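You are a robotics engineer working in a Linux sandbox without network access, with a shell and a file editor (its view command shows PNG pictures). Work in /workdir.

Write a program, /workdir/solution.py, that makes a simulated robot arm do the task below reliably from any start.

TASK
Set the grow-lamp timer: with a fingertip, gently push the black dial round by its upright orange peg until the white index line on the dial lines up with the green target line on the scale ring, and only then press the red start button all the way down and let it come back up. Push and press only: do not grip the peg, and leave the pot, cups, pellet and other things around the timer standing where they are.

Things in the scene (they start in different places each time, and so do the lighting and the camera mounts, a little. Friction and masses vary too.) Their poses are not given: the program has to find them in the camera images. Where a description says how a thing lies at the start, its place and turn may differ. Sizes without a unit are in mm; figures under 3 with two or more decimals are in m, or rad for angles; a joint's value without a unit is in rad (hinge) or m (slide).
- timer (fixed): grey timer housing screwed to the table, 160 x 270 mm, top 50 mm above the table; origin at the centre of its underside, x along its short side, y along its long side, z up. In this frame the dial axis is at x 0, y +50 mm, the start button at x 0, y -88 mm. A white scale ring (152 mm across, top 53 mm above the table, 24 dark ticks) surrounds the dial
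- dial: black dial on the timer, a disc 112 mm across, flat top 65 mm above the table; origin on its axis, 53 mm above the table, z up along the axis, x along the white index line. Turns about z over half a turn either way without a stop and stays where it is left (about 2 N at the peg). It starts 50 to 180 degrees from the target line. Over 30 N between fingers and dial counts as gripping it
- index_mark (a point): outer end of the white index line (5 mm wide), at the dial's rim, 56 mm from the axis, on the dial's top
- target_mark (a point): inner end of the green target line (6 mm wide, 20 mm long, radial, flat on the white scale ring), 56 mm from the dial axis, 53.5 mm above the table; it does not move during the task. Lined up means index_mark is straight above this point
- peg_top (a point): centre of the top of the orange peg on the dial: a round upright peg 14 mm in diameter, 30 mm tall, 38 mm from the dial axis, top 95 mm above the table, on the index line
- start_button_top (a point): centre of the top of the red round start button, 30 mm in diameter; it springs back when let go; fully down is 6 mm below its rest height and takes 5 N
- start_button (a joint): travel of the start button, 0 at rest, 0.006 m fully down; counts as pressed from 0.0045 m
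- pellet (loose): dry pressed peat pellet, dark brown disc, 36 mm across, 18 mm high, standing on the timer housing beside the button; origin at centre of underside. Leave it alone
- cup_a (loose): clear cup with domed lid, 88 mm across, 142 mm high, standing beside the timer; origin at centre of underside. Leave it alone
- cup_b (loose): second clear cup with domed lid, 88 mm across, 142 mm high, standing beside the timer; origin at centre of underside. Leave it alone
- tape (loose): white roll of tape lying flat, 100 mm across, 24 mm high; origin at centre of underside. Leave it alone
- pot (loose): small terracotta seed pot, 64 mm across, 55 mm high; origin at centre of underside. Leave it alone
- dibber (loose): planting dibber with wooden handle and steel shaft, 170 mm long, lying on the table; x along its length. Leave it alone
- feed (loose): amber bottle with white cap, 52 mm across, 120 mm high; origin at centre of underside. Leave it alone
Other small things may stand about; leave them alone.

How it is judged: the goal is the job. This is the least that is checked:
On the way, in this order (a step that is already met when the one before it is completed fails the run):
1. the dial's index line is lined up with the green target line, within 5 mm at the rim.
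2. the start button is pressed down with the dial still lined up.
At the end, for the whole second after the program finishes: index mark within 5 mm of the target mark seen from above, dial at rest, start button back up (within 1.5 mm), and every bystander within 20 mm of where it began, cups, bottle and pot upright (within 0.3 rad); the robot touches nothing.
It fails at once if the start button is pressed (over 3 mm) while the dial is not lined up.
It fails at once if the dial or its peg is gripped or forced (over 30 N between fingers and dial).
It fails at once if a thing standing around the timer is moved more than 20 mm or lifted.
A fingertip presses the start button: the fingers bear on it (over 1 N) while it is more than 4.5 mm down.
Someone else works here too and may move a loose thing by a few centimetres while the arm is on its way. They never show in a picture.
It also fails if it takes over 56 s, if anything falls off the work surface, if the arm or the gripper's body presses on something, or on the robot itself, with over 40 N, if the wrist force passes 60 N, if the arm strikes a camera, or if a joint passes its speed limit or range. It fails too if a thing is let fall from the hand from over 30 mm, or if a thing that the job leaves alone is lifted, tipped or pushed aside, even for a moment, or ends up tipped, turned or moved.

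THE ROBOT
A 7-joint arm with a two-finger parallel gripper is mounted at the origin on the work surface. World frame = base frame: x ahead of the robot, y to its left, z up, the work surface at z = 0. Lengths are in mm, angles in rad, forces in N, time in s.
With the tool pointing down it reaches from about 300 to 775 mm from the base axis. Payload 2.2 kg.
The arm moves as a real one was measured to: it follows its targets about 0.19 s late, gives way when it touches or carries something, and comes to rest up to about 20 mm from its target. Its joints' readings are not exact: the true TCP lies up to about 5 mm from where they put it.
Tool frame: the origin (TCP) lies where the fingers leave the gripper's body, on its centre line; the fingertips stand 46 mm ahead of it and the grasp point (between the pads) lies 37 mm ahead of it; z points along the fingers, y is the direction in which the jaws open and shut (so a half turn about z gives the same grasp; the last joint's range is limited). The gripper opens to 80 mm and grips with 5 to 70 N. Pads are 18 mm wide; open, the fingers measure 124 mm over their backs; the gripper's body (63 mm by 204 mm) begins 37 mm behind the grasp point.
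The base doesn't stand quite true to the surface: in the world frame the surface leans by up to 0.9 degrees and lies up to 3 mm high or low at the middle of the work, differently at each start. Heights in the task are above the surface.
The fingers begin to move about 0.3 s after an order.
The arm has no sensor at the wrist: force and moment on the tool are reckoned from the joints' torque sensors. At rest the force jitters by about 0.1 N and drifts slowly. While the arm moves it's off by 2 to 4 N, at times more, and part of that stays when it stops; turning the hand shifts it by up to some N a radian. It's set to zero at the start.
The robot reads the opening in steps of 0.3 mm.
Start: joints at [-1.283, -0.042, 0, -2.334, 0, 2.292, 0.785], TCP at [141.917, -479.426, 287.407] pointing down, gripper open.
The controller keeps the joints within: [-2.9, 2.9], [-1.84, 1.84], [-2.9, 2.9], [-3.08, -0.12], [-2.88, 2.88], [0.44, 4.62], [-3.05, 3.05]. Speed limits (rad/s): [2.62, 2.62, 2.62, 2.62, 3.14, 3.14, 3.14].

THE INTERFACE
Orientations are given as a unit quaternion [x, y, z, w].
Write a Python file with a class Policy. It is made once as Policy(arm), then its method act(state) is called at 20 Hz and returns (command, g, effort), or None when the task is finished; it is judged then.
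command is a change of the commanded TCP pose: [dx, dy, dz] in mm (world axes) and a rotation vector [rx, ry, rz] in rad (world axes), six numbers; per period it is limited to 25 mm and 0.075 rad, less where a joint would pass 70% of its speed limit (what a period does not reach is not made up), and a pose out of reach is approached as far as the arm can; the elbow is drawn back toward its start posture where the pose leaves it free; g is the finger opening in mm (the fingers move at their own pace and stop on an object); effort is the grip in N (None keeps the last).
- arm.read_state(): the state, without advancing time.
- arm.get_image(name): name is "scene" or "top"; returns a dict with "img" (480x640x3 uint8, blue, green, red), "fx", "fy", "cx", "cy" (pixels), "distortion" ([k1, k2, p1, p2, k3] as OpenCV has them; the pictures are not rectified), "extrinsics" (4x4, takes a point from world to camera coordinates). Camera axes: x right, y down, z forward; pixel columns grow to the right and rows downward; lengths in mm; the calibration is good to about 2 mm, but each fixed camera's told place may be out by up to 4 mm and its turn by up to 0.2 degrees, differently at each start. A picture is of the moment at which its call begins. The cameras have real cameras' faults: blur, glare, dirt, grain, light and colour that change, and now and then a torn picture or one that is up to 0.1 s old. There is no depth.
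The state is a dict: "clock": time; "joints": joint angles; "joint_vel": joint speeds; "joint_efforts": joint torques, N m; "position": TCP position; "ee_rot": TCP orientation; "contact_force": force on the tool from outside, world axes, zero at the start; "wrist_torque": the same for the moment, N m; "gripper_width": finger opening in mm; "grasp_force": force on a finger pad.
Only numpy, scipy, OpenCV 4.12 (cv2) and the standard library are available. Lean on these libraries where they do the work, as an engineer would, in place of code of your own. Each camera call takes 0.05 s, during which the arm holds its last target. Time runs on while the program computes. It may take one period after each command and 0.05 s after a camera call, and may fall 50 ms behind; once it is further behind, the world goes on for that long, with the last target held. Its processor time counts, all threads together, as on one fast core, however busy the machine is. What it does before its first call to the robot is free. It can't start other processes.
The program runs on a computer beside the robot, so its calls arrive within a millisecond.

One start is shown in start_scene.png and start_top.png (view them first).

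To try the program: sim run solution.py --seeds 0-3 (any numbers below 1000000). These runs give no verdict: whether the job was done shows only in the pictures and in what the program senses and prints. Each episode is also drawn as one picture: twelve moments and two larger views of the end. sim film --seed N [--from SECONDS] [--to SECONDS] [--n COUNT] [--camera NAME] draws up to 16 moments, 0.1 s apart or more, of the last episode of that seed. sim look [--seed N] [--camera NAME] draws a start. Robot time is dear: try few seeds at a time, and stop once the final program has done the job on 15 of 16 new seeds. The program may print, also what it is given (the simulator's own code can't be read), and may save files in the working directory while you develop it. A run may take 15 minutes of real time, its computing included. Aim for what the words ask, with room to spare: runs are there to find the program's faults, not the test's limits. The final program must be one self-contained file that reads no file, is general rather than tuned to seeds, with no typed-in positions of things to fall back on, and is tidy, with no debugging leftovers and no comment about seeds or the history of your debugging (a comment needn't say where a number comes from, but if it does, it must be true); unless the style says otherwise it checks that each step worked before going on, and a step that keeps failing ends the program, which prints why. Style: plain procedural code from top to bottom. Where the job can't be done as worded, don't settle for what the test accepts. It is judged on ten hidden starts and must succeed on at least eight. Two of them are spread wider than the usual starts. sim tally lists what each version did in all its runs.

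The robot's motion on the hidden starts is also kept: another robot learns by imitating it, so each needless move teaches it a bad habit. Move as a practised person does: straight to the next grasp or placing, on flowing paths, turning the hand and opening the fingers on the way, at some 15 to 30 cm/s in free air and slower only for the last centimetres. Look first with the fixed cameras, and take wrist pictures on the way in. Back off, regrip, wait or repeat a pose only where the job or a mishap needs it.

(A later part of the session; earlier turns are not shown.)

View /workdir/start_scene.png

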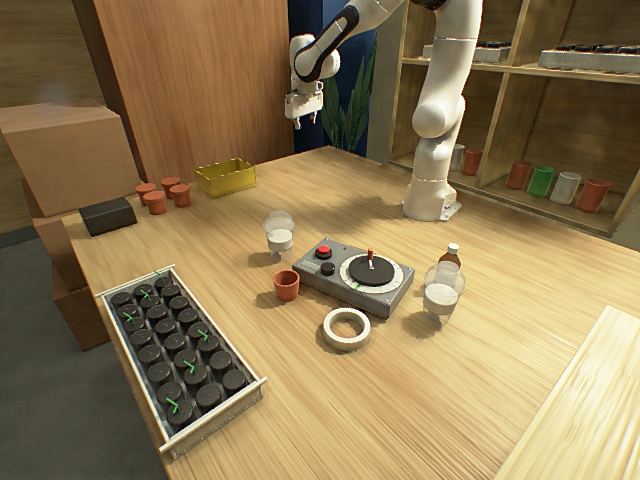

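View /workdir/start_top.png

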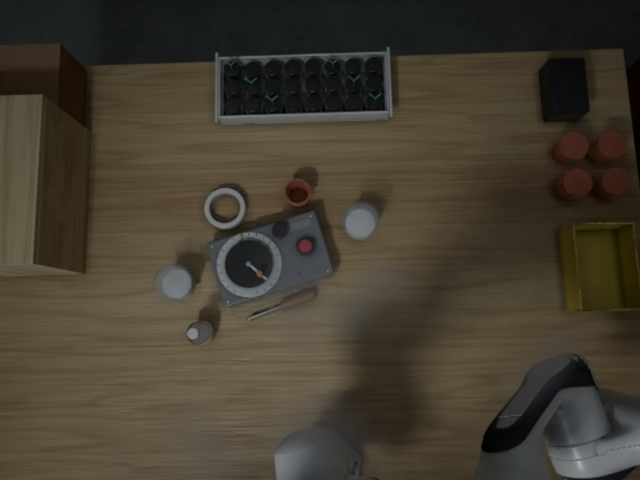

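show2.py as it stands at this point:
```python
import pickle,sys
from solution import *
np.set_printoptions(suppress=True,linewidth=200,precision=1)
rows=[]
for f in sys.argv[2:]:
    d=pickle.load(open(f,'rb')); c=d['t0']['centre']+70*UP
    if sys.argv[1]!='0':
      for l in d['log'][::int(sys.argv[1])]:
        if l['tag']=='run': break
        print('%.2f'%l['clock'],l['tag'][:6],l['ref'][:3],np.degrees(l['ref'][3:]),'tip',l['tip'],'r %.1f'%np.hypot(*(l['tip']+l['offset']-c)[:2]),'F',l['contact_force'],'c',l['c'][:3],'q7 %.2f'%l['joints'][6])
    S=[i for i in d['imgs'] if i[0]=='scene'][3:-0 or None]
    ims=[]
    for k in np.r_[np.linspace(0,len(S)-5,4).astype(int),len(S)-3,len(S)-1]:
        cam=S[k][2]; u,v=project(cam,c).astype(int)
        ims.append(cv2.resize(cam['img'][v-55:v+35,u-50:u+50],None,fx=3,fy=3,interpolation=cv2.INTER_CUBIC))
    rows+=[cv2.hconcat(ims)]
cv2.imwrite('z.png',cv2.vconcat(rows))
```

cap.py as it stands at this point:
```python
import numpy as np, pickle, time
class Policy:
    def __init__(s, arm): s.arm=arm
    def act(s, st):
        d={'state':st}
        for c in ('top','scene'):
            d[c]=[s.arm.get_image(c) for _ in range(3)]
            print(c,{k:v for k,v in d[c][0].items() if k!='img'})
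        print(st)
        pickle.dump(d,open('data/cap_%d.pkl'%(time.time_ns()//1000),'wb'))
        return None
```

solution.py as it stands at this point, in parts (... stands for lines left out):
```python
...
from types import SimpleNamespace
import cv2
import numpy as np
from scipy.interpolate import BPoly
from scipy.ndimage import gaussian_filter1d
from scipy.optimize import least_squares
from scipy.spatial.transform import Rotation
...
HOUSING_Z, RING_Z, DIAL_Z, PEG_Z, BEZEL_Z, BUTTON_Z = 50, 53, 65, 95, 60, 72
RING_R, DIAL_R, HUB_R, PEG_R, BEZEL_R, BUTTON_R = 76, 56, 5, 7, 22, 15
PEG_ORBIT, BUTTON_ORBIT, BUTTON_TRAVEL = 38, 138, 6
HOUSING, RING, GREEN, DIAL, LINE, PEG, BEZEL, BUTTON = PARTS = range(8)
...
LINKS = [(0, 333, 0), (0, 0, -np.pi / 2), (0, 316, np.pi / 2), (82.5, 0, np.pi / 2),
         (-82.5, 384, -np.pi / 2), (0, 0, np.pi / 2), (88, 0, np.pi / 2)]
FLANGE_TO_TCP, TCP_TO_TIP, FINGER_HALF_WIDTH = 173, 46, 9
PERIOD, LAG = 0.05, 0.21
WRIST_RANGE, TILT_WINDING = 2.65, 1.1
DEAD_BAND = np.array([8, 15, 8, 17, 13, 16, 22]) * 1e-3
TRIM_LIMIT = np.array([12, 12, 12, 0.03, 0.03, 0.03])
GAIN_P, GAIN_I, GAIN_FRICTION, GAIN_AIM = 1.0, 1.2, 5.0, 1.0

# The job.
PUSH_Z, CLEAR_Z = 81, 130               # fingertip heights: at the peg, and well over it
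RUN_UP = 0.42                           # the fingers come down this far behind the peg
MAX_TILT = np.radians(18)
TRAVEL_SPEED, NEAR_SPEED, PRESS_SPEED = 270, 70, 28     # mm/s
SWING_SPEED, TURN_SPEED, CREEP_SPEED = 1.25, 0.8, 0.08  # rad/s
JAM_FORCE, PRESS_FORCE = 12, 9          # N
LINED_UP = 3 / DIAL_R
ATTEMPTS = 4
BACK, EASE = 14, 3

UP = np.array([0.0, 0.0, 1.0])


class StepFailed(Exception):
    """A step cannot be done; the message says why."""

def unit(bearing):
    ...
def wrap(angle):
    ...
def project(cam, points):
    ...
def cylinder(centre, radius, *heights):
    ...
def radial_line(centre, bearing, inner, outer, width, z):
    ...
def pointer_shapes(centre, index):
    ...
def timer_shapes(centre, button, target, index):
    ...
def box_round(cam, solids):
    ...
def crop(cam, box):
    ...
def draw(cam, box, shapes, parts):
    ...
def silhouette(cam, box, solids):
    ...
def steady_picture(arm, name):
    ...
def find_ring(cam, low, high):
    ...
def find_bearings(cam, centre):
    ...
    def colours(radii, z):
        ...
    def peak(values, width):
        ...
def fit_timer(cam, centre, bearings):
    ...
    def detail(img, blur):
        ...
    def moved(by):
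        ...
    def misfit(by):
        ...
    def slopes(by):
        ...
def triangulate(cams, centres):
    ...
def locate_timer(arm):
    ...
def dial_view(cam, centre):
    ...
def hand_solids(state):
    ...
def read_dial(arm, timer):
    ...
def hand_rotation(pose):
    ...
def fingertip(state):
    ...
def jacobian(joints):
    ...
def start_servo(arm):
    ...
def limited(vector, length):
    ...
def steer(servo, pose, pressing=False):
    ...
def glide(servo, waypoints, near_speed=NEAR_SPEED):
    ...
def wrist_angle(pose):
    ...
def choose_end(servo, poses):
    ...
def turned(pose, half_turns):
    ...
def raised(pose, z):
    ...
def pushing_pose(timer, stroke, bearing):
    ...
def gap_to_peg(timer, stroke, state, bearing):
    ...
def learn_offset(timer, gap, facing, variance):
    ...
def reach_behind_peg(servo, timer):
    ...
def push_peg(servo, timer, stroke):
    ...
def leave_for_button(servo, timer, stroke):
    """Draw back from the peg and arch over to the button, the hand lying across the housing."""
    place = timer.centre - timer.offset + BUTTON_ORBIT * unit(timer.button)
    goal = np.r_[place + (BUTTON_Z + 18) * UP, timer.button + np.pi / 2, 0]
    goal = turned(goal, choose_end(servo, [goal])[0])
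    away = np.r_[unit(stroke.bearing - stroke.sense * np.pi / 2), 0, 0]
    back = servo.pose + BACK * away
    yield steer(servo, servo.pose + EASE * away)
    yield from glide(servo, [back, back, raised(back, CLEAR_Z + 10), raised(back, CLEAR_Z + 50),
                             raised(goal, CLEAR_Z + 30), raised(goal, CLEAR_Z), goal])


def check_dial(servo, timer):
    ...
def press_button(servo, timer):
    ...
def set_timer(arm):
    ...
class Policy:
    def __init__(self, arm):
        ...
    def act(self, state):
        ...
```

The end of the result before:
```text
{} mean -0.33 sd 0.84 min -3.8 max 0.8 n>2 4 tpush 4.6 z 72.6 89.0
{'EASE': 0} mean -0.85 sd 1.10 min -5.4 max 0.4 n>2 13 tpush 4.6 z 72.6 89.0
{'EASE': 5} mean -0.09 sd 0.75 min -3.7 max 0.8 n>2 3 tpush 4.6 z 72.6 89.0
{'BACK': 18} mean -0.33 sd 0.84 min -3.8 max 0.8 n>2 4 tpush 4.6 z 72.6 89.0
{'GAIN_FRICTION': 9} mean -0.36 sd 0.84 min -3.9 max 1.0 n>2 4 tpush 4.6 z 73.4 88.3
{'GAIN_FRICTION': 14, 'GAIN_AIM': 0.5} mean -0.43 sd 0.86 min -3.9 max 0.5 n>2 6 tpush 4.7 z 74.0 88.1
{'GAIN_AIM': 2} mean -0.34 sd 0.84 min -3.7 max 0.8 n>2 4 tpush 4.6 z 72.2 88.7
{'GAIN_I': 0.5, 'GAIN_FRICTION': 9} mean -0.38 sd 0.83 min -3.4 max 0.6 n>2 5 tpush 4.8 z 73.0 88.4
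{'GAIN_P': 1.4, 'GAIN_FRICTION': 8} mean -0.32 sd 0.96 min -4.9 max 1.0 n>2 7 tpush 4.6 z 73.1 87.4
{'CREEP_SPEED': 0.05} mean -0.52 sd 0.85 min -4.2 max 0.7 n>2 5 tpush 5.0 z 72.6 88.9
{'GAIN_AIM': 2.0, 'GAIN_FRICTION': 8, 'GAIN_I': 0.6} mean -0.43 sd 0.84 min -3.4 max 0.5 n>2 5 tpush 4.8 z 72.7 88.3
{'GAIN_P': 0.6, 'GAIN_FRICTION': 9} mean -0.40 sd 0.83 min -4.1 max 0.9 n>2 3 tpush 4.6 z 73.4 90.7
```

```bash
cd /workdir; python3 - <<'E'
s=open('solution.py').read()
def rep(a,b):
    global s
    assert s.count(a)==1,a
    s=s.replace(a,b)
rep("BACK, EASE = 14, 3\n","")
rep("BACK * away","14 * away");rep("EASE * away","4 * away")
rep("= 1.0, 1.2, 5.0, 1.0","= 0.9, 1.2, 7.0, 1.0")
open('solution.py','w').write(s)
E
cat solution.py devtail.py > dev.py; for s in 76 81 7 8; do sim run dev.py --seeds $s > out_$s.txt & done; wait; cat out_76.txt out_81.txt out_7.txt out_8.txt; ls -t data | head -4
```

```text
seed 76: stopped at 36.43 s: the program stopped with an error, or used up its computing time (36.43 s, 0.18 s of it while the program computed)
  peaks (forces smoothed over 0.04 s; joint_speed as a share of its limit): {'wrist_N': 3.65, 'joint_speed': 0.49}
  printed:
    Traceback (most recent call last):
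      File "/workdir/dev.py", line 565, in act
        def act(s,st): return next(s.g,None)
                              ~~~~^^^^^^^^^^
      File "/workdir/dev.py", line 577, in run
        pickle.dump(dict(log=G['log'],imgs=G['imgs'],t0=G['t0'],final=b),open('data/d_%d_%d.pkl'%tuple(T.centre[:2].round()),'wb'))
        ~~~~~~~~~~~^^^^^^^^^^^^^^^^^^^^^^^^^^^^^^^^^^^^^^^^^^^^^^^^^^^^^^^^^^^^^^^^^^^^^^^^^^^^^^^^^^^^^^^^^^^^^^^^^^^^^^^^^^^^^^^^
    OSError: [Errno 27] File too large
    DEV [522.55979732  80.55985597   0.        ] [-1.25009853 -3.68615154  0.        ] [275.00657592   7.80612892 248.91771051] [-0.05077742 14.23491652 -0.63534434]
    DEV t 4.18 ref -141.9 idx 11.6 sp 6.7 gap -43.8 [0. 0.] 0.36 573
    DEV t 4.38 ref -135.1 idx -4.2 sp 3.1 gap -58.5 [0. 0.] 0.34 593
    DEV t 4.58 ref -125.9 idx -4.0 sp 2.5 gap -63.3 [0. 0.] 0.38 667
    DEV t 4.78 ref -116.7 idx -143.0 sp 5.7 gap -13.2 [0. 0.] 0.51 755
    DEV t 4.98 ref -107.6 idx -119.7 sp 2.0 gap 0.1 [0. 0.] 0.57 802
    DEV t 5.18 ref -98.4 idx -118.7 sp 5.1 gap -4.1 [0. 0.] 0.45 821
    DEV t 5.38 ref -89.2 idx -183.2 sp 4.8 gap -33.3 [0. 0.] 0.36 855
    DEV t 5.58 ref -80.1 idx -176.1 sp 4.6 gap -34.8 [0. 0.] 0.38 887
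    DEV t 5.78 ref -70.9 idx -138.8 sp 4.0 gap -29.6 [0. 0.] 0.42 912
    DEV t 5.98 ref -61.7 idx -124.7 sp 4.0 gap -27.9 [0. 0.] 0.46 908
    DEV t 6.18 ref -52.6 idx -102.1 sp 5.5 gap -22.4 [0. 0.] 0.46 902
    DEV t 6.38 ref -43.4 idx -110.3 sp 2.9 gap -30.6 [0. 0.] 0.48 890
    DEV t 6.58 ref -34.2 idx -82.0 sp 3.8 gap -22.7 [0. 0.] 0.46 874
    DEV t 6.78 ref -25.1 idx 18.0 sp 3.6 gap 31.5 [0. 0.] 0.43 837
    DEV t 6.98 ref -17.4 idx -35.4 sp 2.1 gap -6.3 [-1.4 -5.1] 0.48 801
    DEV t 7.18 ref -11.5 idx -66.3 sp 5.6 gap -24.3 [-1.4 -5.1] 0.43 808
    DEV t 7.38 ref -7.4 idx 162.7 sp 12.8 gap -40.6 [-1.4 -5.1] 0.45 780
    DEV t 7.58 ref -4.4 idx -77.6 sp 5.3 gap -33.3 [-1.4 -5.1] 0.51 750
    DEV t 7.78 ref -2.3 idx 170.0 sp 3.7 gap -36.4 [-1.4 -5.1] 0.50 708
    DEV t 7.98 ref -1.3 idx -102.2 sp 6.0 gap 5.7 [-0.  -6.3] 0.60 679
    DEV t 8.18 ref -0.1 idx -102.0 sp 3.8 gap 3.4 [ 1.3 -7.4] 0.59 694
    DEV t 8.38 ref 0.9 idx -109.2 sp 1.8 gap 1.0 [ 1.9 -7.9] 0.51 714
    DEV t 8.58 ref 1.8 idx 180.6 sp 3.1 gap -33.7 [ 1.9 -7.9] 0.56 696
    DEV check -139.4 sp 2.9
    DEV check -144.0 sp 2.7
    DEV check -139.5 sp 3.0
    The index line is 136.3 mm from the target line.
    DEV t 14.58 ref -155.7 idx -304.2 sp 6.0 gap -7.9 [ 1.9 -7.9] 0.31 340
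    DEV t 14.78 ref -146.5 idx -297.3 sp 5.4 gap -11.6 [ 1.9 -7.9] 0.34 379
    DEV t 14.98 ref -137.3 idx -299.6 sp 5.2 gap -14.5 [ 1.9 -7.9] 0.41 535
    DEV t 15.18 ref -128.2 idx -158.3 sp 17.0 gap -16.1 [ 1.9 -7.9] 0.41 679
    DEV t 15.38 ref -119.0 idx -149.2 sp 11.3 gap -14.2 [ 1.9 -7.9] 0.41 767
    DEV t 15.58 ref -109.8 idx -63.6 sp 3.8 gap 33.2 [ 1.9 -7.9] 0.41 819
    DEV t 15.78 ref -100.7 idx -119.2 sp 3.1 gap -4.7 [-1.2 -8. ] 0.39 828
    DEV t 15.98 ref -91.5 idx -109.4 sp 2.2 gap -3.4 [-2.9 -8.1] 0.39 870
    DEV t 16.18 ref -82.3 idx 94.3 sp 3.4 gap -33.9 [-2.9 -8.1] 0.32 917
    DEV t 16.38 ref -73.1 idx 87.4 sp 3.4 gap -42.5 [-2.9 -8.1] 0.39 920
    DEV t 16.58 ref -64.0 idx 69.7 sp 3.7 gap -56.0 [-2.9 -8.1] 0.45 902
    DEV t 16.78 ref -54.8 idx 65.0 sp 3.8 gap -62.1 [-2.9 -8.1] 0.44 893
    DEV t 16.98 ref -45.6 idx 63.6 sp 4.2 gap -66.8 [-2.9 -8.1] 0.42 895
    DEV t 17.18 ref -36.5 idx 53.3 sp 3.1 gap -68.7 [-2.9 -8.1] 0.37 891
    DEV t 17.38 ref -27.3 idx 54.5 sp 3.2 gap 40.1 [-2.9 -8.1] 0.38 842
    DEV t 17.58 ref -18.8 idx -110.3 sp 2.3 gap -35.9 [-2.9 -8.1] 0.51 718
    DEV t 17.78 ref -13.3 idx -110.0 sp 1.9 gap 7.4 [-2.9 -8.1] 0.44 740
    DEV t 17.98 ref -9.7 idx 54.8 sp 3.9 gap 34.1 [-2.9 -8.1] 0.37 773
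    DEV t 18.18 ref -7.0 idx -110.4 sp 1.6 gap 5.9 [ -3.2 -11.6] 0.50 738
    DEV t 18.38 ref -4.1 idx 165.0 sp 5.9 gap -41.7 [ -3.2 -11.6] 0.45 751
    DEV t 18.58 ref -2.1 idx 169.9 sp 4.2 gap -38.1 [ -3.2 -11.6] 0.48 703
    DEV t 18.78 ref -0.7 idx 175.8 sp 3.5 gap -34.6 [ -3.2 -11.6] 0.54 669
    DEV t 18.98 ref 0.3 idx 176.2 sp 3.2 gap -35.5 [ -3.2 -11.6] 0.54 682
    DEV t 19.18 ref 1.3 idx 180.8 sp 2.9 gap -33.9 [ -3.2 -11.6] 0.57 685
    DEV t 19.38 ref 2.2 idx 180.9 sp 2.8 gap -34.6 [ -3.2 -11.6] 0.58 684
    DEV check -144.3 sp 3.0
    DEV check -144.6 sp 3.0
    The index line is 141.2 mm from the target line.
    DEV t 25.93 ref -167.4 idx -295.4 sp 3.4 gap -0.5 [ -3.2 -11.6] 0.39 334
    DEV t 26.13 ref -160.6 idx -291.8 sp 6.5 gap -1.4 [ -3.2 -11.6] 0.35 306
    DEV t 26.33 ref -151.5 idx -296.4 sp 3.9 gap -8.2 [ -3.2 -11.6] 0.36 333
    DEV t 26.53 ref -142.3 idx -301.3 sp 3.6 gap -12.0 [ -3.2 -11.6] 0.44 474
    DEV t 26.73 ref -133.1 idx -303.4 sp 4.7 gap -17.6 [ -3.2 -11.6] 0.32 618
    DEV t 26.93 ref -124.0 idx -103.8 sp 4.2 gap 18.1 [ -3.2 -11.6] 0.32 718
    DEV t 27.13 ref -114.8 idx -169.5 sp 6.6 gap -27.8 [ -3.2 -11.6] 0.41 808
    DEV t 27.33 ref -105.6 idx 24.2 sp 1.6 gap -59.9 [ -3.2 -11.6] 0.40 826
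    DEV t 27.53 ref -96.5 idx 23.5 sp 1.7 gap -63.0 [ -3.2 -11.6] 0.34 830
    DEV t 27.93 ref -78.1 idx 88.6 sp 4.2 gap -37.1 [ -3.2 -11.6] 0.32 907
    DEV t 28.13 ref -69.0 idx 78.6 sp 3.4 gap -48.1 [ -3.2 -11.6] 0.41 905
    DEV t 28.33 ref -59.8 idx 67.1 sp 4.5 gap -59.4 [ -3.2 -11.6] 0.43 906
    DEV t 28.53 ref -50.6 idx 66.9 sp 4.6 gap -64.0 [ -3.2 -11.6] 0.42 896
    DEV t 28.73 ref -41.4 idx 64.5 sp 3.3 gap -66.1 [ -3.2 -11.6] 0.39 881
    DEV t 28.93 ref -32.3 idx -35.5 sp 3.3 gap 3.4 [ -2.3 -10.8] 0.32 888
    DEV t 29.13 ref -23.1 idx -110.1 sp 2.2 gap -34.2 [ -2.3 -10.8] 0.46 768
    DEV t 29.33 ref -16.2 idx 57.8 sp 4.5 gap 36.5 [ -2.3 -10.8] 0.38 760
    DEV t 29.53 ref -11.7 idx 56.1 sp 5.9 gap 35.4 [ -2.3 -10.8] 0.38 797
    DEV t 29.73 ref -8.3 idx -110.5 sp 1.8 gap 6.3 [ -1.9 -14.3] 0.42 743
    DEV t 29.93 ref -5.1 idx -158.4 sp 6.7 gap -16.5 [ -1.9 -14.3] 0.39 750
    DEV t 30.13 ref -2.8 idx -170.0 sp 9.8 gap -25.1 [ -1.9 -14.3] 0.43 730
    DEV t 30.33 ref -1.2 idx -179.7 sp 4.5 gap -31.2 [ -1.9 -14.3] 0.46 674
    DEV t 30.53 ref -0.0 idx 179.8 sp 4.4 gap -32.7 [ -1.9 -14.3] 0.45 674
    DEV t 30.73 ref 0.9 idx 180.1 sp 3.5 gap -33.9 [ -1.9 -14.3] 0.52 679
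    DEV t 30.93 ref 1.8 idx 180.1 sp 3.2 gap -35.0 [ -1.9 -14.3] 0.52 685
    DEV t 31.13 ref 2.7 idx -174.2 sp 3.1 gap -31.7 [ -1.9 -14.3] 0.54 685
    Stopped: the scene camera gives no clear reading of the dial.
    DONE at 34.1
    TRUTH miss deg 27.69 (mm 27.1)  tgt change 0.49
seed 76 drawn, picture: /workdir/pics/film_10_76.png
1 run
seed 81: ran (32.26 s, 0.26 s of it while the program computed)
  peaks (forces smoothed over 0.04 s; joint_speed as a share of its limit): {'wrist_N': 5.0, 'joint_speed': 0.47}
  printed:
    DEV [462.7684904  -56.99422728   0.        ] [ 1.038435   -3.13064217  0.        ] [251.97747278 314.29796894 132.20796082] [ 0.22938063 -1.23290391  2.19854081]
    DEV t 4.37 ref 175.8 idx 277.5 sp 5.4 gap 6.5 [0. 0.] 0.31 534
    DEV t 4.57 ref 166.6 idx 217.0 sp 12.0 gap -26.6 [0. 0.] 0.43 515
    DEV t 4.77 ref 157.4 idx 206.2 sp 6.1 gap -24.2 [0. 0.] 0.57 503
    DEV t 4.97 ref 148.3 idx 197.3 sp 3.7 gap -23.6 [0. 0.] 0.55 489
    DEV t 5.17 ref 139.1 idx 185.8 sp 2.7 gap -23.1 [0. 0.] 0.59 472
    DEV t 5.37 ref 129.9 idx 153.5 sp 3.6 gap -9.1 [-6.2 -0.2] 0.42 456
    DEV t 5.57 ref 120.8 idx 145.1 sp 2.7 gap -2.4 [-7.4  0.3] 0.45 475
    DEV t 5.77 ref 111.6 idx 140.6 sp 2.8 gap -0.9 [-7.6  0.7] 0.38 473
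    DEV t 5.97 ref 102.4 idx 125.6 sp 3.8 gap -0.8 [-7.7  1. ] 0.38 433
    DEV t 6.17 ref 93.3 idx 100.3 sp 2.1 gap 1.6 [-7.6 -0.2] 0.42 385
    DEV t 6.37 ref 84.1 idx 89.2 sp 1.7 gap 1.1 [-7.6 -1. ] 0.49 345
    DEV t 6.57 ref 74.9 idx 81.3 sp 1.2 gap 0.4 [-7.7 -1.2] 0.59 330
    DEV t 6.77 ref 65.8 idx 73.1 sp 2.2 gap 0.6 [-7.8 -1.5] 0.46 316
    DEV t 7.17 ref 47.4 idx 223.0 sp 4.3 gap -25.1 [-7.8 -1.5] 0.40 291
    DEV t 7.37 ref 38.3 idx 49.6 sp 1.8 gap 0.1 [-7.8 -1.5] 0.52 289
    DEV t 7.57 ref 29.1 idx 44.2 sp 3.3 gap 0.2 [-7.8 -1.6] 0.38 273
    DEV t 7.97 ref 13.6 idx -62.4 sp 7.1 gap 38.8 [-7.8 -1.6] 0.47 345
    DEV t 8.17 ref 8.8 idx -10.0 sp 10.5 gap 15.6 [-8.3 -2.1] 0.48 388
    DEV t 8.37 ref 5.5 idx -10.5 sp 10.5 gap 12.0 [-8.6 -2.5] 0.47 407
    DEV t 8.57 ref 3.5 idx -10.4 sp 11.2 gap 8.9 [-8.8 -2.7] 0.49 423
    DEV t 8.77 ref 2.0 idx -20.5 sp 10.9 gap 13.4 [-9.1 -3.2] 0.48 429
    DEV t 8.97 ref 0.8 idx -38.8 sp 12.8 gap 19.9 [-9.5 -3.6] 0.47 427
    DEV check 5.5 sp 1.4
    DEV check 5.5 sp 1.3
    The index line is 5.4 mm from the target line.
    DEV t 15.07 ref 28.5 idx -79.1 sp 7.3 gap -69.2 [-9.5 -3.6] 0.43 325
    DEV t 15.27 ref 22.2 idx -70.2 sp 8.8 gap -66.2 [-9.5 -3.6] 0.40 318
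    DEV t 15.47 ref 17.5 idx -10.8 sp 9.7 gap 17.4 [-10.1  -4.4] 0.48 384
    DEV t 15.67 ref 12.5 idx -8.8 sp 5.8 gap 19.2 [-10.1  -4.4] 0.61 409
    DEV t 15.87 ref 8.1 idx -9.8 sp 5.5 gap 13.3 [-10.1  -4.4] 0.56 411
    DEV t 16.07 ref 6.6 idx -7.7 sp 5.1 gap 5.4 [-10.8  -5.1] 0.62 440
    DEV check 5.6 sp 1.3
    DEV check 5.6 sp 1.3
    The index line is 5.5 mm from the target line.
    DEV t 20.62 ref 22.5 idx -71.7 sp 10.1 gap -66.2 [-10.8  -5.1] 0.46 331
    DEV t 20.82 ref 17.0 idx -11.8 sp 18.6 gap 21.1 [-11.   -5.4] 0.46 384
    DEV t 21.02 ref 11.5 idx -8.8 sp 5.5 gap 19.1 [-11.   -5.4] 0.63 424
    DEV t 21.22 ref 7.4 idx -9.8 sp 5.0 gap 11.6 [-11.   -5.4] 0.58 428
    DEV check 5.6 sp 1.3
    DEV check 5.6 sp 1.3
    The index line is 5.5 mm from the target line.
    DEV t 25.87 ref 22.5 idx -72.0 sp 10.3 gap -66.3 [-11.   -5.4] 0.45 328
    DEV t 26.07 ref 16.9 idx -11.7 sp 18.7 gap 21.3 [-11.2  -5.7] 0.47 384
    DEV t 26.27 ref 11.4 idx -8.8 sp 5.5 gap 18.8 [-11.2  -5.7] 0.63 424
    DEV t 26.47 ref 7.3 idx -9.8 sp 5.0 gap 11.4 [-12.7  -7.4] 0.58 425
    DEV check 5.6 sp 1.3
    DEV check 5.6 sp 1.3
    The index line is 5.5 mm from the target line.
    Stopped: the dial would not line up, so the button was not pressed.
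    DONE at 28.7
    TRUTH miss deg 9.71 (mm 9.5)  tgt change -0.21
seed 81 drawn, picture: /workdir/pics/film_9_81.png
1 run
seed 7: ran (16.6 s, 0.25 s of it while the program computed)
  peaks (forces smoothed over 0.04 s; joint_speed as a share of its limit): {'wrist_N': 20.37, 'joint_speed': 0.56}
  printed:
    DEV [570.1195586  134.97345967   0.        ] [-8.99899906 -0.98680181  0.        ] [273.16250383 324.19362174 208.498274  ] [ 0.10225217 -1.15268522  0.55488186]
    DEV t 4.53 ref -138.7 idx -220.9 sp 5.5 gap -38.0 [0. 0.] 0.36 325
    DEV t 4.73 ref -131.9 idx -223.7 sp 5.2 gap -39.0 [0. 0.] 0.35 370
    DEV t 4.93 ref -122.7 idx -219.8 sp 2.3 gap -36.3 [0. 0.] 0.58 230
    DEV t 5.13 ref -113.5 idx -260.1 sp 2.9 gap -5.7 [0. 0.] 0.33 293
    DEV t 5.53 ref -95.2 idx -237.3 sp 4.7 gap -6.3 [0. 0.] 0.30 625
    DEV t 5.93 ref -76.9 idx -98.4 sp 12.0 gap -9.2 [-1.6  0.9] 0.42 923
    DEV t 6.13 ref -67.7 idx -88.9 sp 0.6 gap -3.9 [-4.7  2. ] 0.87 1034
    DEV t 6.33 ref -58.5 idx -80.6 sp 0.4 gap -0.1 [-4.8  2. ] 0.88 1113
    DEV t 6.53 ref -49.4 idx -64.9 sp 0.4 gap -0.0 [-4.8  2. ] 0.87 1122
    DEV t 6.73 ref -40.2 idx -53.8 sp 0.5 gap -0.6 [-5.1  1.4] 0.87 1149
    DEV t 6.93 ref -31.0 idx -44.3 sp 0.4 gap 0.1 [-5.   1.5] 0.87 1200
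    DEV t 7.13 ref -22.0 idx -34.4 sp 0.5 gap -0.1 [-5.1  1.4] 0.86 1216
    DEV t 7.33 ref -14.9 idx -23.9 sp 0.5 gap 0.1 [-5.1  1.5] 0.86 1201
    DEV t 7.53 ref -9.8 idx -14.2 sp 0.5 gap 0.1 [-5.   1.6] 0.84 1165
    DEV t 7.73 ref -6.3 idx -10.8 sp 0.5 gap -0.0 [-5.   1.6] 0.85 1167
    DEV t 7.93 ref -3.7 idx -5.7 sp 0.4 gap -0.3 [-5.   1.4] 0.86 1180
    DEV check 1.8 sp 0.5
    DEV check 1.8 sp 0.5
    The index line is 1.7 mm from the target line.
    DEV press z 69.4 stop 66.7 force 17.7 [4.1 1.2]
    The start button was pressed to its stop and let go.
    DONE at 12.9
    TRUTH miss deg 5.29 (mm 5.2)  tgt change 0.54
seed 7 drawn, picture: /workdir/pics/film_7_7.png
1 run
seed 8: ran (15.37 s, 0.23 s of it while the program computed)
  peaks (forces smoothed over 0.04 s; joint_speed as a share of its limit): {'wrist_N': 3.84, 'joint_speed': 0.5}
  printed:
    DEV [477.74939639 155.16685142   0.        ] [4.53372742 3.49927315 0.        ] [296.79920546   5.58352711 153.70809109] [1.30623905 0.43155632 2.63889707]
    DEV t 4.31 ref 171.1 idx 149.7 sp 1.4 gap 13.9 [0. 0.] 0.63 584
    DEV t 4.51 ref 164.3 idx 150.2 sp 1.5 gap 14.3 [0. 0.] 0.55 710
    DEV t 4.71 ref 155.1 idx 149.8 sp 1.4 gap 9.1 [0. 0.] 0.61 660
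    DEV t 4.91 ref 146.0 idx 151.2 sp 1.5 gap -0.2 [0. 0.] 0.60 677
    DEV t 5.11 ref 136.8 idx 171.7 sp 2.4 gap -17.6 [0. 0.] 0.57 795
    DEV t 5.31 ref 127.6 idx 146.4 sp 1.3 gap -5.3 [0. 0.] 0.62 852
    DEV t 5.51 ref 118.5 idx 136.0 sp 1.6 gap -6.3 [-3.9 -3.5] 0.69 852
    DEV t 5.71 ref 109.3 idx 126.5 sp 1.5 gap -0.7 [-4.3 -3.5] 0.60 896
    DEV t 5.91 ref 100.1 idx 116.4 sp 1.2 gap -0.1 [-4.4 -3.5] 0.69 882
    DEV t 6.11 ref 91.0 idx 111.6 sp 1.1 gap -0.7 [-4.8 -3.1] 0.72 864
    DEV t 6.31 ref 81.8 idx 102.1 sp 1.4 gap 0.1 [-4.8 -3.1] 0.73 831
    DEV t 6.51 ref 72.6 idx 89.8 sp 1.4 gap 0.2 [-4.7 -3.2] 0.67 792
    DEV t 6.71 ref 63.5 idx 79.2 sp 1.4 gap 0.6 [-4.6 -3.5] 0.70 754
    DEV t 6.91 ref 54.3 idx 67.2 sp 1.1 gap -0.2 [-4.6 -3.4] 0.73 701
    DEV t 7.11 ref 45.1 idx 50.4 sp 0.9 gap -0.2 [-4.6 -3.3] 0.67 635
    DEV t 7.31 ref 36.0 idx 184.4 sp 10.8 gap -7.3 [-4.6 -3.3] 0.52 591
    DEV t 7.71 ref 18.6 idx 32.6 sp 1.4 gap -0.3 [-4.7 -3.2] 0.39 316
    DEV t 7.91 ref 12.4 idx 24.2 sp 1.2 gap -0.5 [-4.7 -3. ] 0.52 212
    DEV t 8.11 ref 8.0 idx 15.2 sp 1.4 gap -0.1 [-4.7 -3. ] 0.54 232
    DEV t 8.31 ref 4.9 idx 57.2 sp 2.3 gap -27.6 [-4.7 -3. ] 0.45 240
    DEV t 8.51 ref 2.6 idx 55.4 sp 3.0 gap -28.9 [-4.7 -3. ] 0.40 274
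    Stopped: the scene camera gives no clear reading of the dial.
    DONE at 11.7
    TRUTH miss deg 1.19 (mm 1.2)  tgt change -0.16
seed 8 drawn, picture: /workdir/pics/film_8_8.png
1 run
d_523_79.pkl
d_464_-58.pkl
d_479_156.pkl
d_567_135.pkl
```

```bash
cd /workdir; ls -la data; python3 show2.py 0 data/d_464_-58.pkl data/d_479_156.pkl data/d_567_135.pkl; cp z.png z1.png; python3 - <<'E'
import pickle
from solution import *
rows=[]
for f in ['d_464_-58','d_479_156','d_567_135']:
    d=pickle.load(open(f'data/{f}.pkl','rb')); c=d['t0']['centre']+65*UP; r=[]
    S=[i for i in d['imgs'] if i[0]=='scene']; T=[i for i in d['imgs'] if i[0]=='top']
    for _,_,cam in (S[0],S[-1],T[0],T[-1]):
        u,v=project(cam,c).astype(int); im=cam['img'][v-38:v+37,u-38:u+37]
        r.append(cv2.resize(cv2.normalize(im,None,0,255,cv2.NORM_MINMAX),None,fx=6,fy=6,interpolation=cv2.INTER_CUBIC))
    rows.append(cv2.hconcat(r))
cv2.imwrite('z.png',cv2.vconcat(rows))
E
```

View /workdir/z.png

View /workdir/z1.png

```text
total 330492
drwxr-xr-x 2 agent agent     4096 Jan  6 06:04 .
drwxr-xr-x 5 agent agent     4096 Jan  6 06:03 ..
-rw-r--r-- 1 agent agent  5532457 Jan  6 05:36 cap_1799213816870112.pkl
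-rw-r--r-- 1 agent agent  5532457 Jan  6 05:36 cap_1799213816917382.pkl
-rw-r--r-- 1 agent agent 55834878 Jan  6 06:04 d_464_-58.pkl
-rw-r--r-- 1 agent agent 38028812 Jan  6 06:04 d_479_156.pkl
-rw-r--r-- 1 agent agent 67108864 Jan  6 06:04 d_523_79.pkl
-rw-r--r-- 1 agent agent 31626460 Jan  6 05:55 d_525_52.pkl
-rw-r--r-- 1 agent agent 26990873 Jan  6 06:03 d_567_135.pkl
-rw-r--r-- 1 agent agent 29773525 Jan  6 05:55 d_567_75.pkl
-rw-r--r-- 1 agent agent 38987155 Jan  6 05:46 run_5210.pkl
-rw-r--r-- 1 agent agent 38984723 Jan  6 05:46 run_5694.pkl
```

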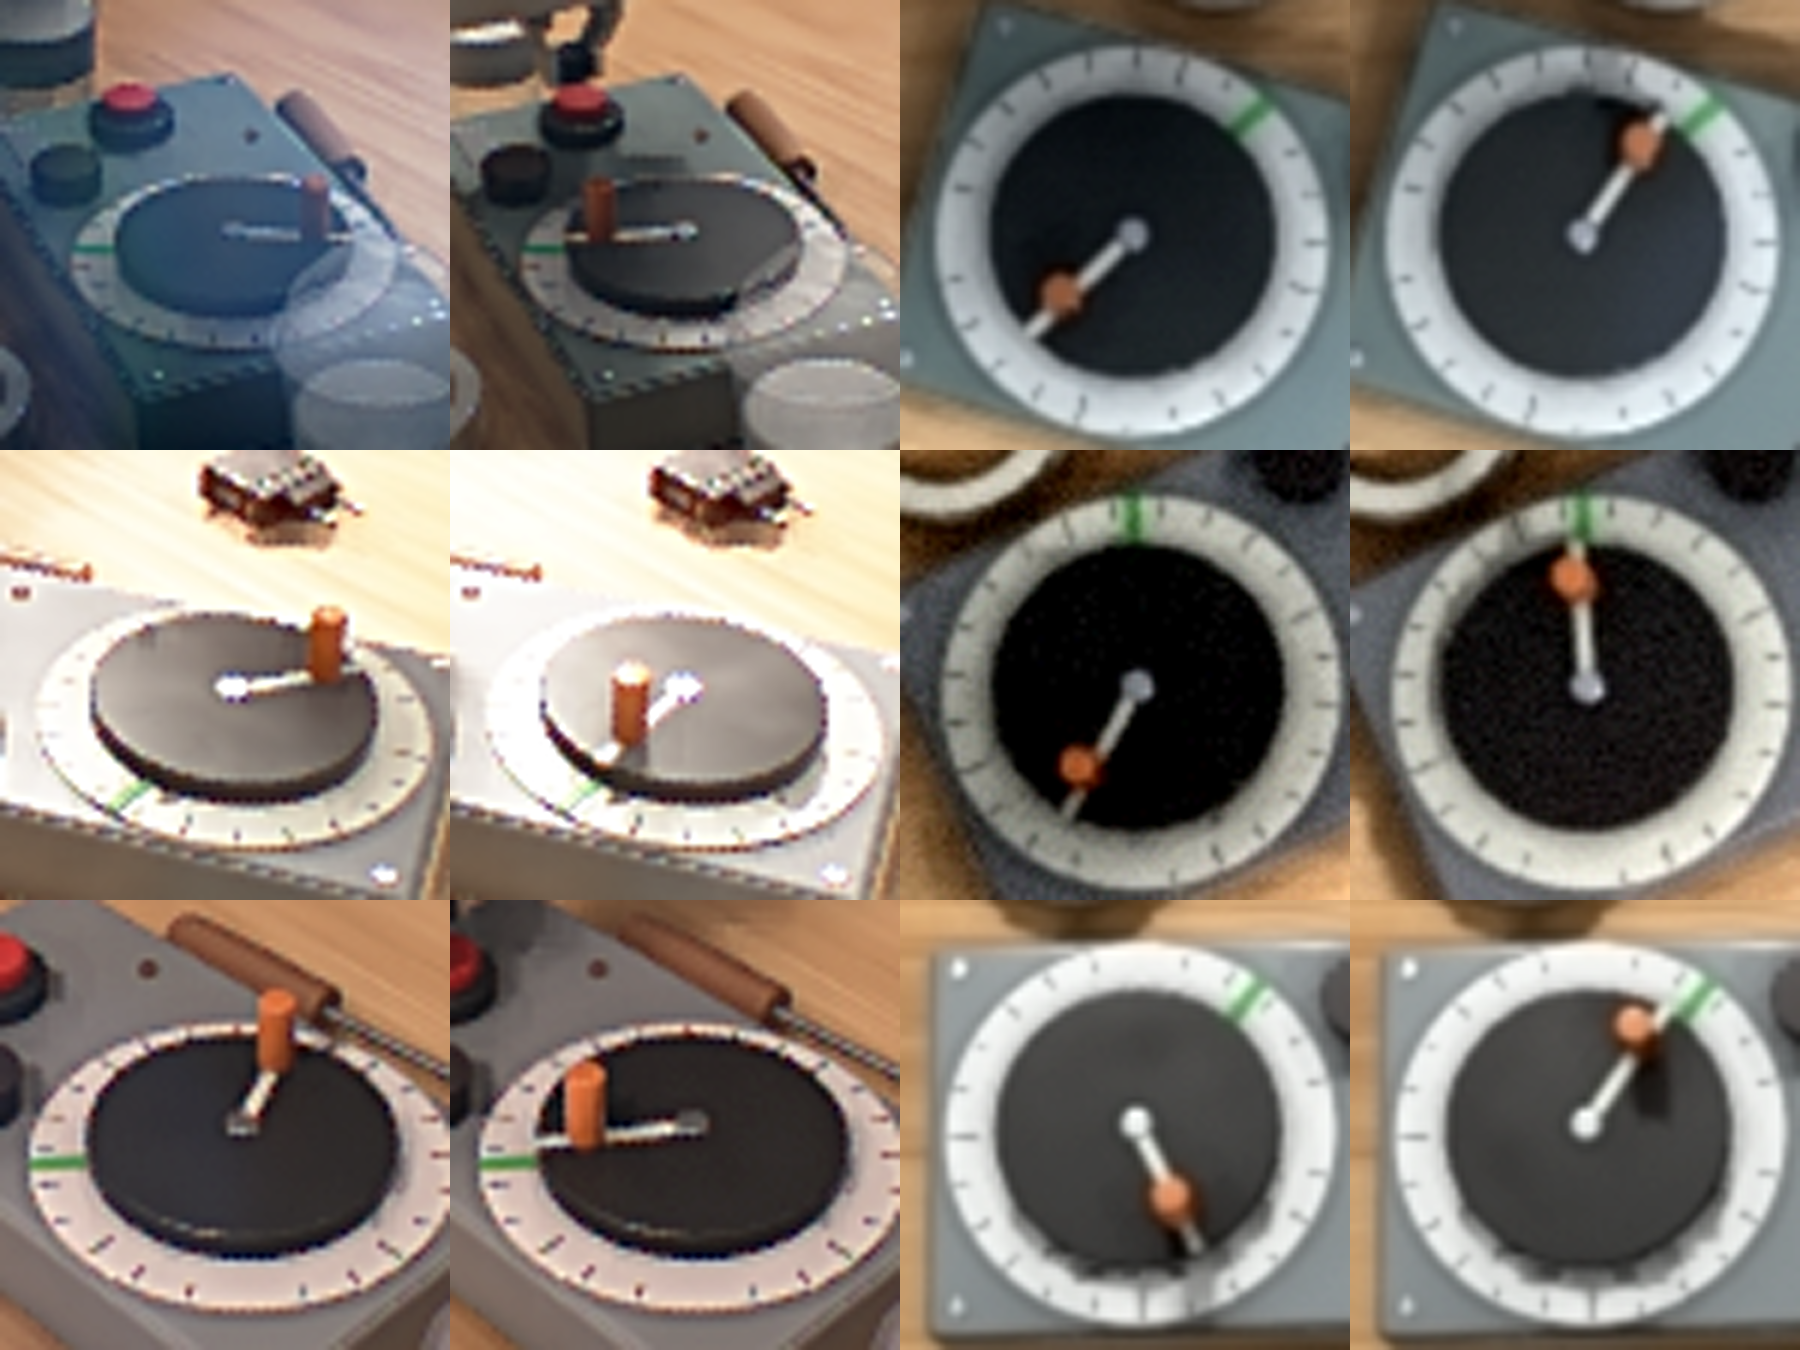

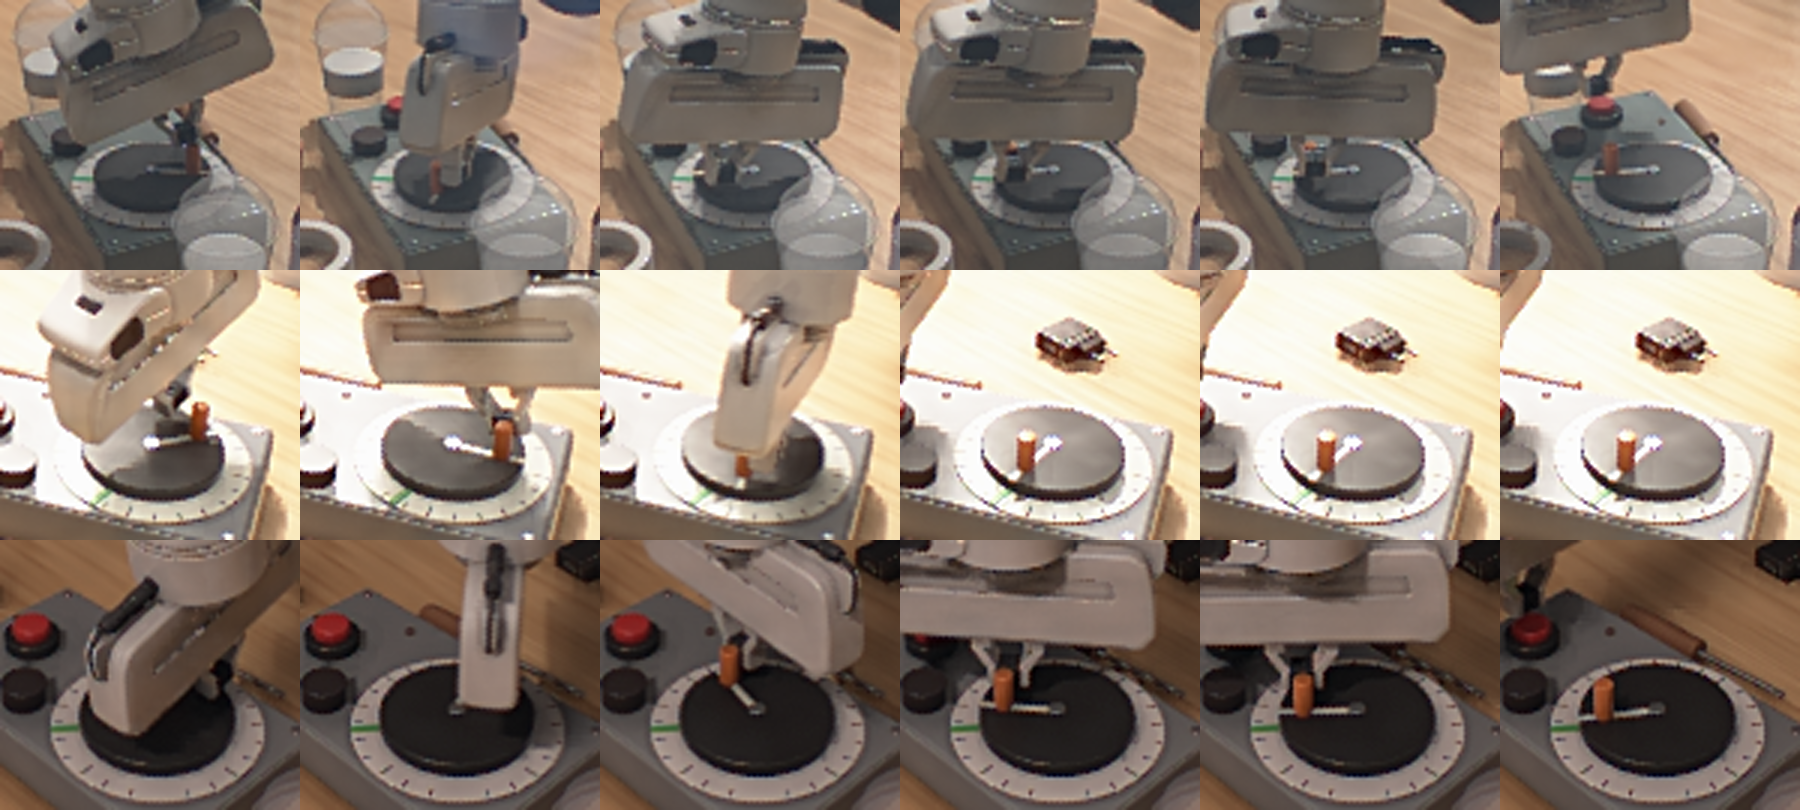

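```bash
cd /workdir; cat > cap.py <<'E'
import numpy as np, pickle, time
class Policy:
    def __init__(s, arm): s.arm=arm
    def act(s, st):
        imgs=[(c,st,s.arm.get_image(c)) for c in ('top','scene') for _ in range(3)]
        pickle.dump(dict(imgs=imgs),open('data/c_%d.pkl'%(imgs[0][2]['img'].sum()%100000),'wb'))
        return None
E
for s in 20 95 50 51 11 16 21 3 14 22 63 5; do sim run cap.py --seeds $s | head -1; mv data/c_*.pkl data/s_$s.pkl; done
python3 - <<'E'
import pickle
u=pickle._Unpickler(open('data/d_523_79.pkl','rb'))
try: u.load()
except Exception as e: print(type(e))
M=list(u.memo.values())
imgs=[m for m in M if isinstance(m,tuple) and len(m)==3 and isinstance(m[0],str) and m[0] in('top','scene')]
log=[m for m in M if isinstance(m,list) and m and isinstance(m[0],dict)][0]
print(len(imgs),len(log))
pickle.dump(dict(imgs=imgs[:40],log=log),open('data/p_76.pkl','wb'))
E
cd data; rm d_523_79.pkl; mv d_464_-58.pkl p_81.pkl; mv d_479_156.pkl p_8.pkl; mv d_567_135.pkl p_7.pkl; mv d_525_52.pkl p_1.pkl; mv d_567_75.pkl p_2.pkl; cd ..
cat > geo.py <<'E'
import pickle,glob
from solution import *
np.set_printoptions(suppress=True,linewidth=200,precision=2)
class Rep:
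    def __init__(s,L): s.L=list(L)
    def get_image(s,n):
        i=[x[0] for x in s.L].index(n); return s.L.pop(i)[2]
names='ringR ringlo dialR dialTop bevel lineZ lineW hubR hubZ pegTop pegR bezR bezZ butZ greenZ'.split()
g0=np.array([76,50,56,65,0,65,5,5,65,95,7,22,60,72,53.5])
def shapes(c,b,t,i,g):
    rR,rlo,dR,dT,bev,lZ,lW,hR,hZ,pT,pR,zR,zZ,bZ,gZ=g; seat=c+138*unit(b)
    return [(8,cylinder(c,rR,rlo,53)),(RING,cylinder(c,rR,53)),(GREEN,radial_line(c,t,56,76,6,gZ)),(BEZEL,cylinder(seat,zR,50,zZ)),(BUTTON,cylinder(seat,15,zZ,bZ)),
      (9,cylinder(c,dR,54+bev,dT-1)),(DIAL,cylinder(c,dR-1,dT)),(LINE,radial_line(c,i,0,56,lW,lZ)),(10,cylinder(c,hR,65,hZ)),(PEG,cylinder(c+38*unit(i),pR,65,pT))]
if __name__=='__main__':
  V=[]
  for f in ['p_1','p_2','p_7','s_5','s_63','s_3','s_14','s_22','s_11','s_21']:
    d=pickle.load(open(f'data/{f}.pkl','rb')); a=Rep(d['imgs']); top,sc=steady_picture(a,'top'),steady_picture(a,'scene')
    c,_=find_ring(top,np.array([200,-500]),np.array([900,500])); c,b=fit_timer(top,c,find_bearings(top,c))
    c2,_=find_ring(sc,c[:2]-115,c[:2]+115); c2,_=fit_timer(sc,c2,b)
    V.append((sc,c2,b))
    if 'final' in d and f!='p_81': V.append(([x for x in d['imgs'] if x[0]=='scene'][-1][2],c2,np.r_[b[:2],d['final'][2]]))
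  def prep(cam,c,b):
    region=[cylinder(c,80,50,53),cylinder(c+138*unit(b[0]),26,50,72),cylinder(c+38*unit(b[2]),9,65,98)]
    box=box_round(cam,region); m=silhouette(cam,box,region)
    det=lambda im,s:(cv2.GaussianBlur(im,None,s)-.8*cv2.GaussianBlur(im,None,3))[m]
    seen=det(crop(cam,box),.7); seen/=seen.std()
    def r(dc,g):
        L=det(draw(cam,box,shapes(c+[*dc,0],*b,g),range(11)),.85); return (L@np.linalg.solve(L.T@L+1e-3*np.eye(11),L.T@seen)-seen).ravel()
    return r
  R=[prep(*v) for v in V]; x=np.zeros(15+2*len(V))
  F=lambda x:np.concatenate([r(x[15+2*k:17+2*k],g0+x[:15]) for k,r in enumerate(R)]+[x[:15]*.2])
  J=lambda x:np.transpose([F(x+e/2)-F(x-e/2) for e in np.eye(len(x))])
  r=least_squares(F,x,J,loss='soft_l1',f_scale=.5,x_scale=2,max_nfev=15)
  print(dict(zip(names,(g0+r.x[:15]).round(1).tolist()))); print(r.x[15:].reshape(-1,2).T, np.std(F(x)),np.std(r.fun))
E
OMP_NUM_THREADS=1 python3 geo.py
```

```text
seed 20: ran (1.6 s)
seed 95: ran (1.6 s)
seed 50: ran (1.6 s)
seed 51: ran (1.6 s)
seed 11: ran (1.6 s)
seed 16: ran (1.6 s)
seed 21: ran (1.6 s)
seed 3: ran (1.6 s)
seed 14: ran (1.6 s)
seed 22: ran (1.6 s)
seed 63: ran (1.6 s)
seed 5: ran (1.6 s)
<class 'EOFError'>
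72 618
{'ringR': 76.4, 'ringlo': 51.6, 'dialR': 55.6, 'dialTop': 64.4, 'bevel': -0.1, 'lineZ': 65.8, 'lineW': 3.5, 'hubR': 4.8, 'hubZ': 67.4, 'pegTop': 94.5, 'pegR': 5.9, 'bezR': 21.8, 'bezZ': 63.0, 'butZ': 69.4, 'greenZ': 53.4}
[[-0.12 -0.2   0.27  0.19 -0.29 -0.37 -0.23 -0.73  0.52  0.07 -0.55  0.6  -0.68]
 [ 0.35  0.27  0.28  0.19 -0.33 -0.63 -0.31 -0.58  0.39  0.38 -0.42  0.46 -0.7 ]] 0.3862036347921678 0.3509019560061341
```

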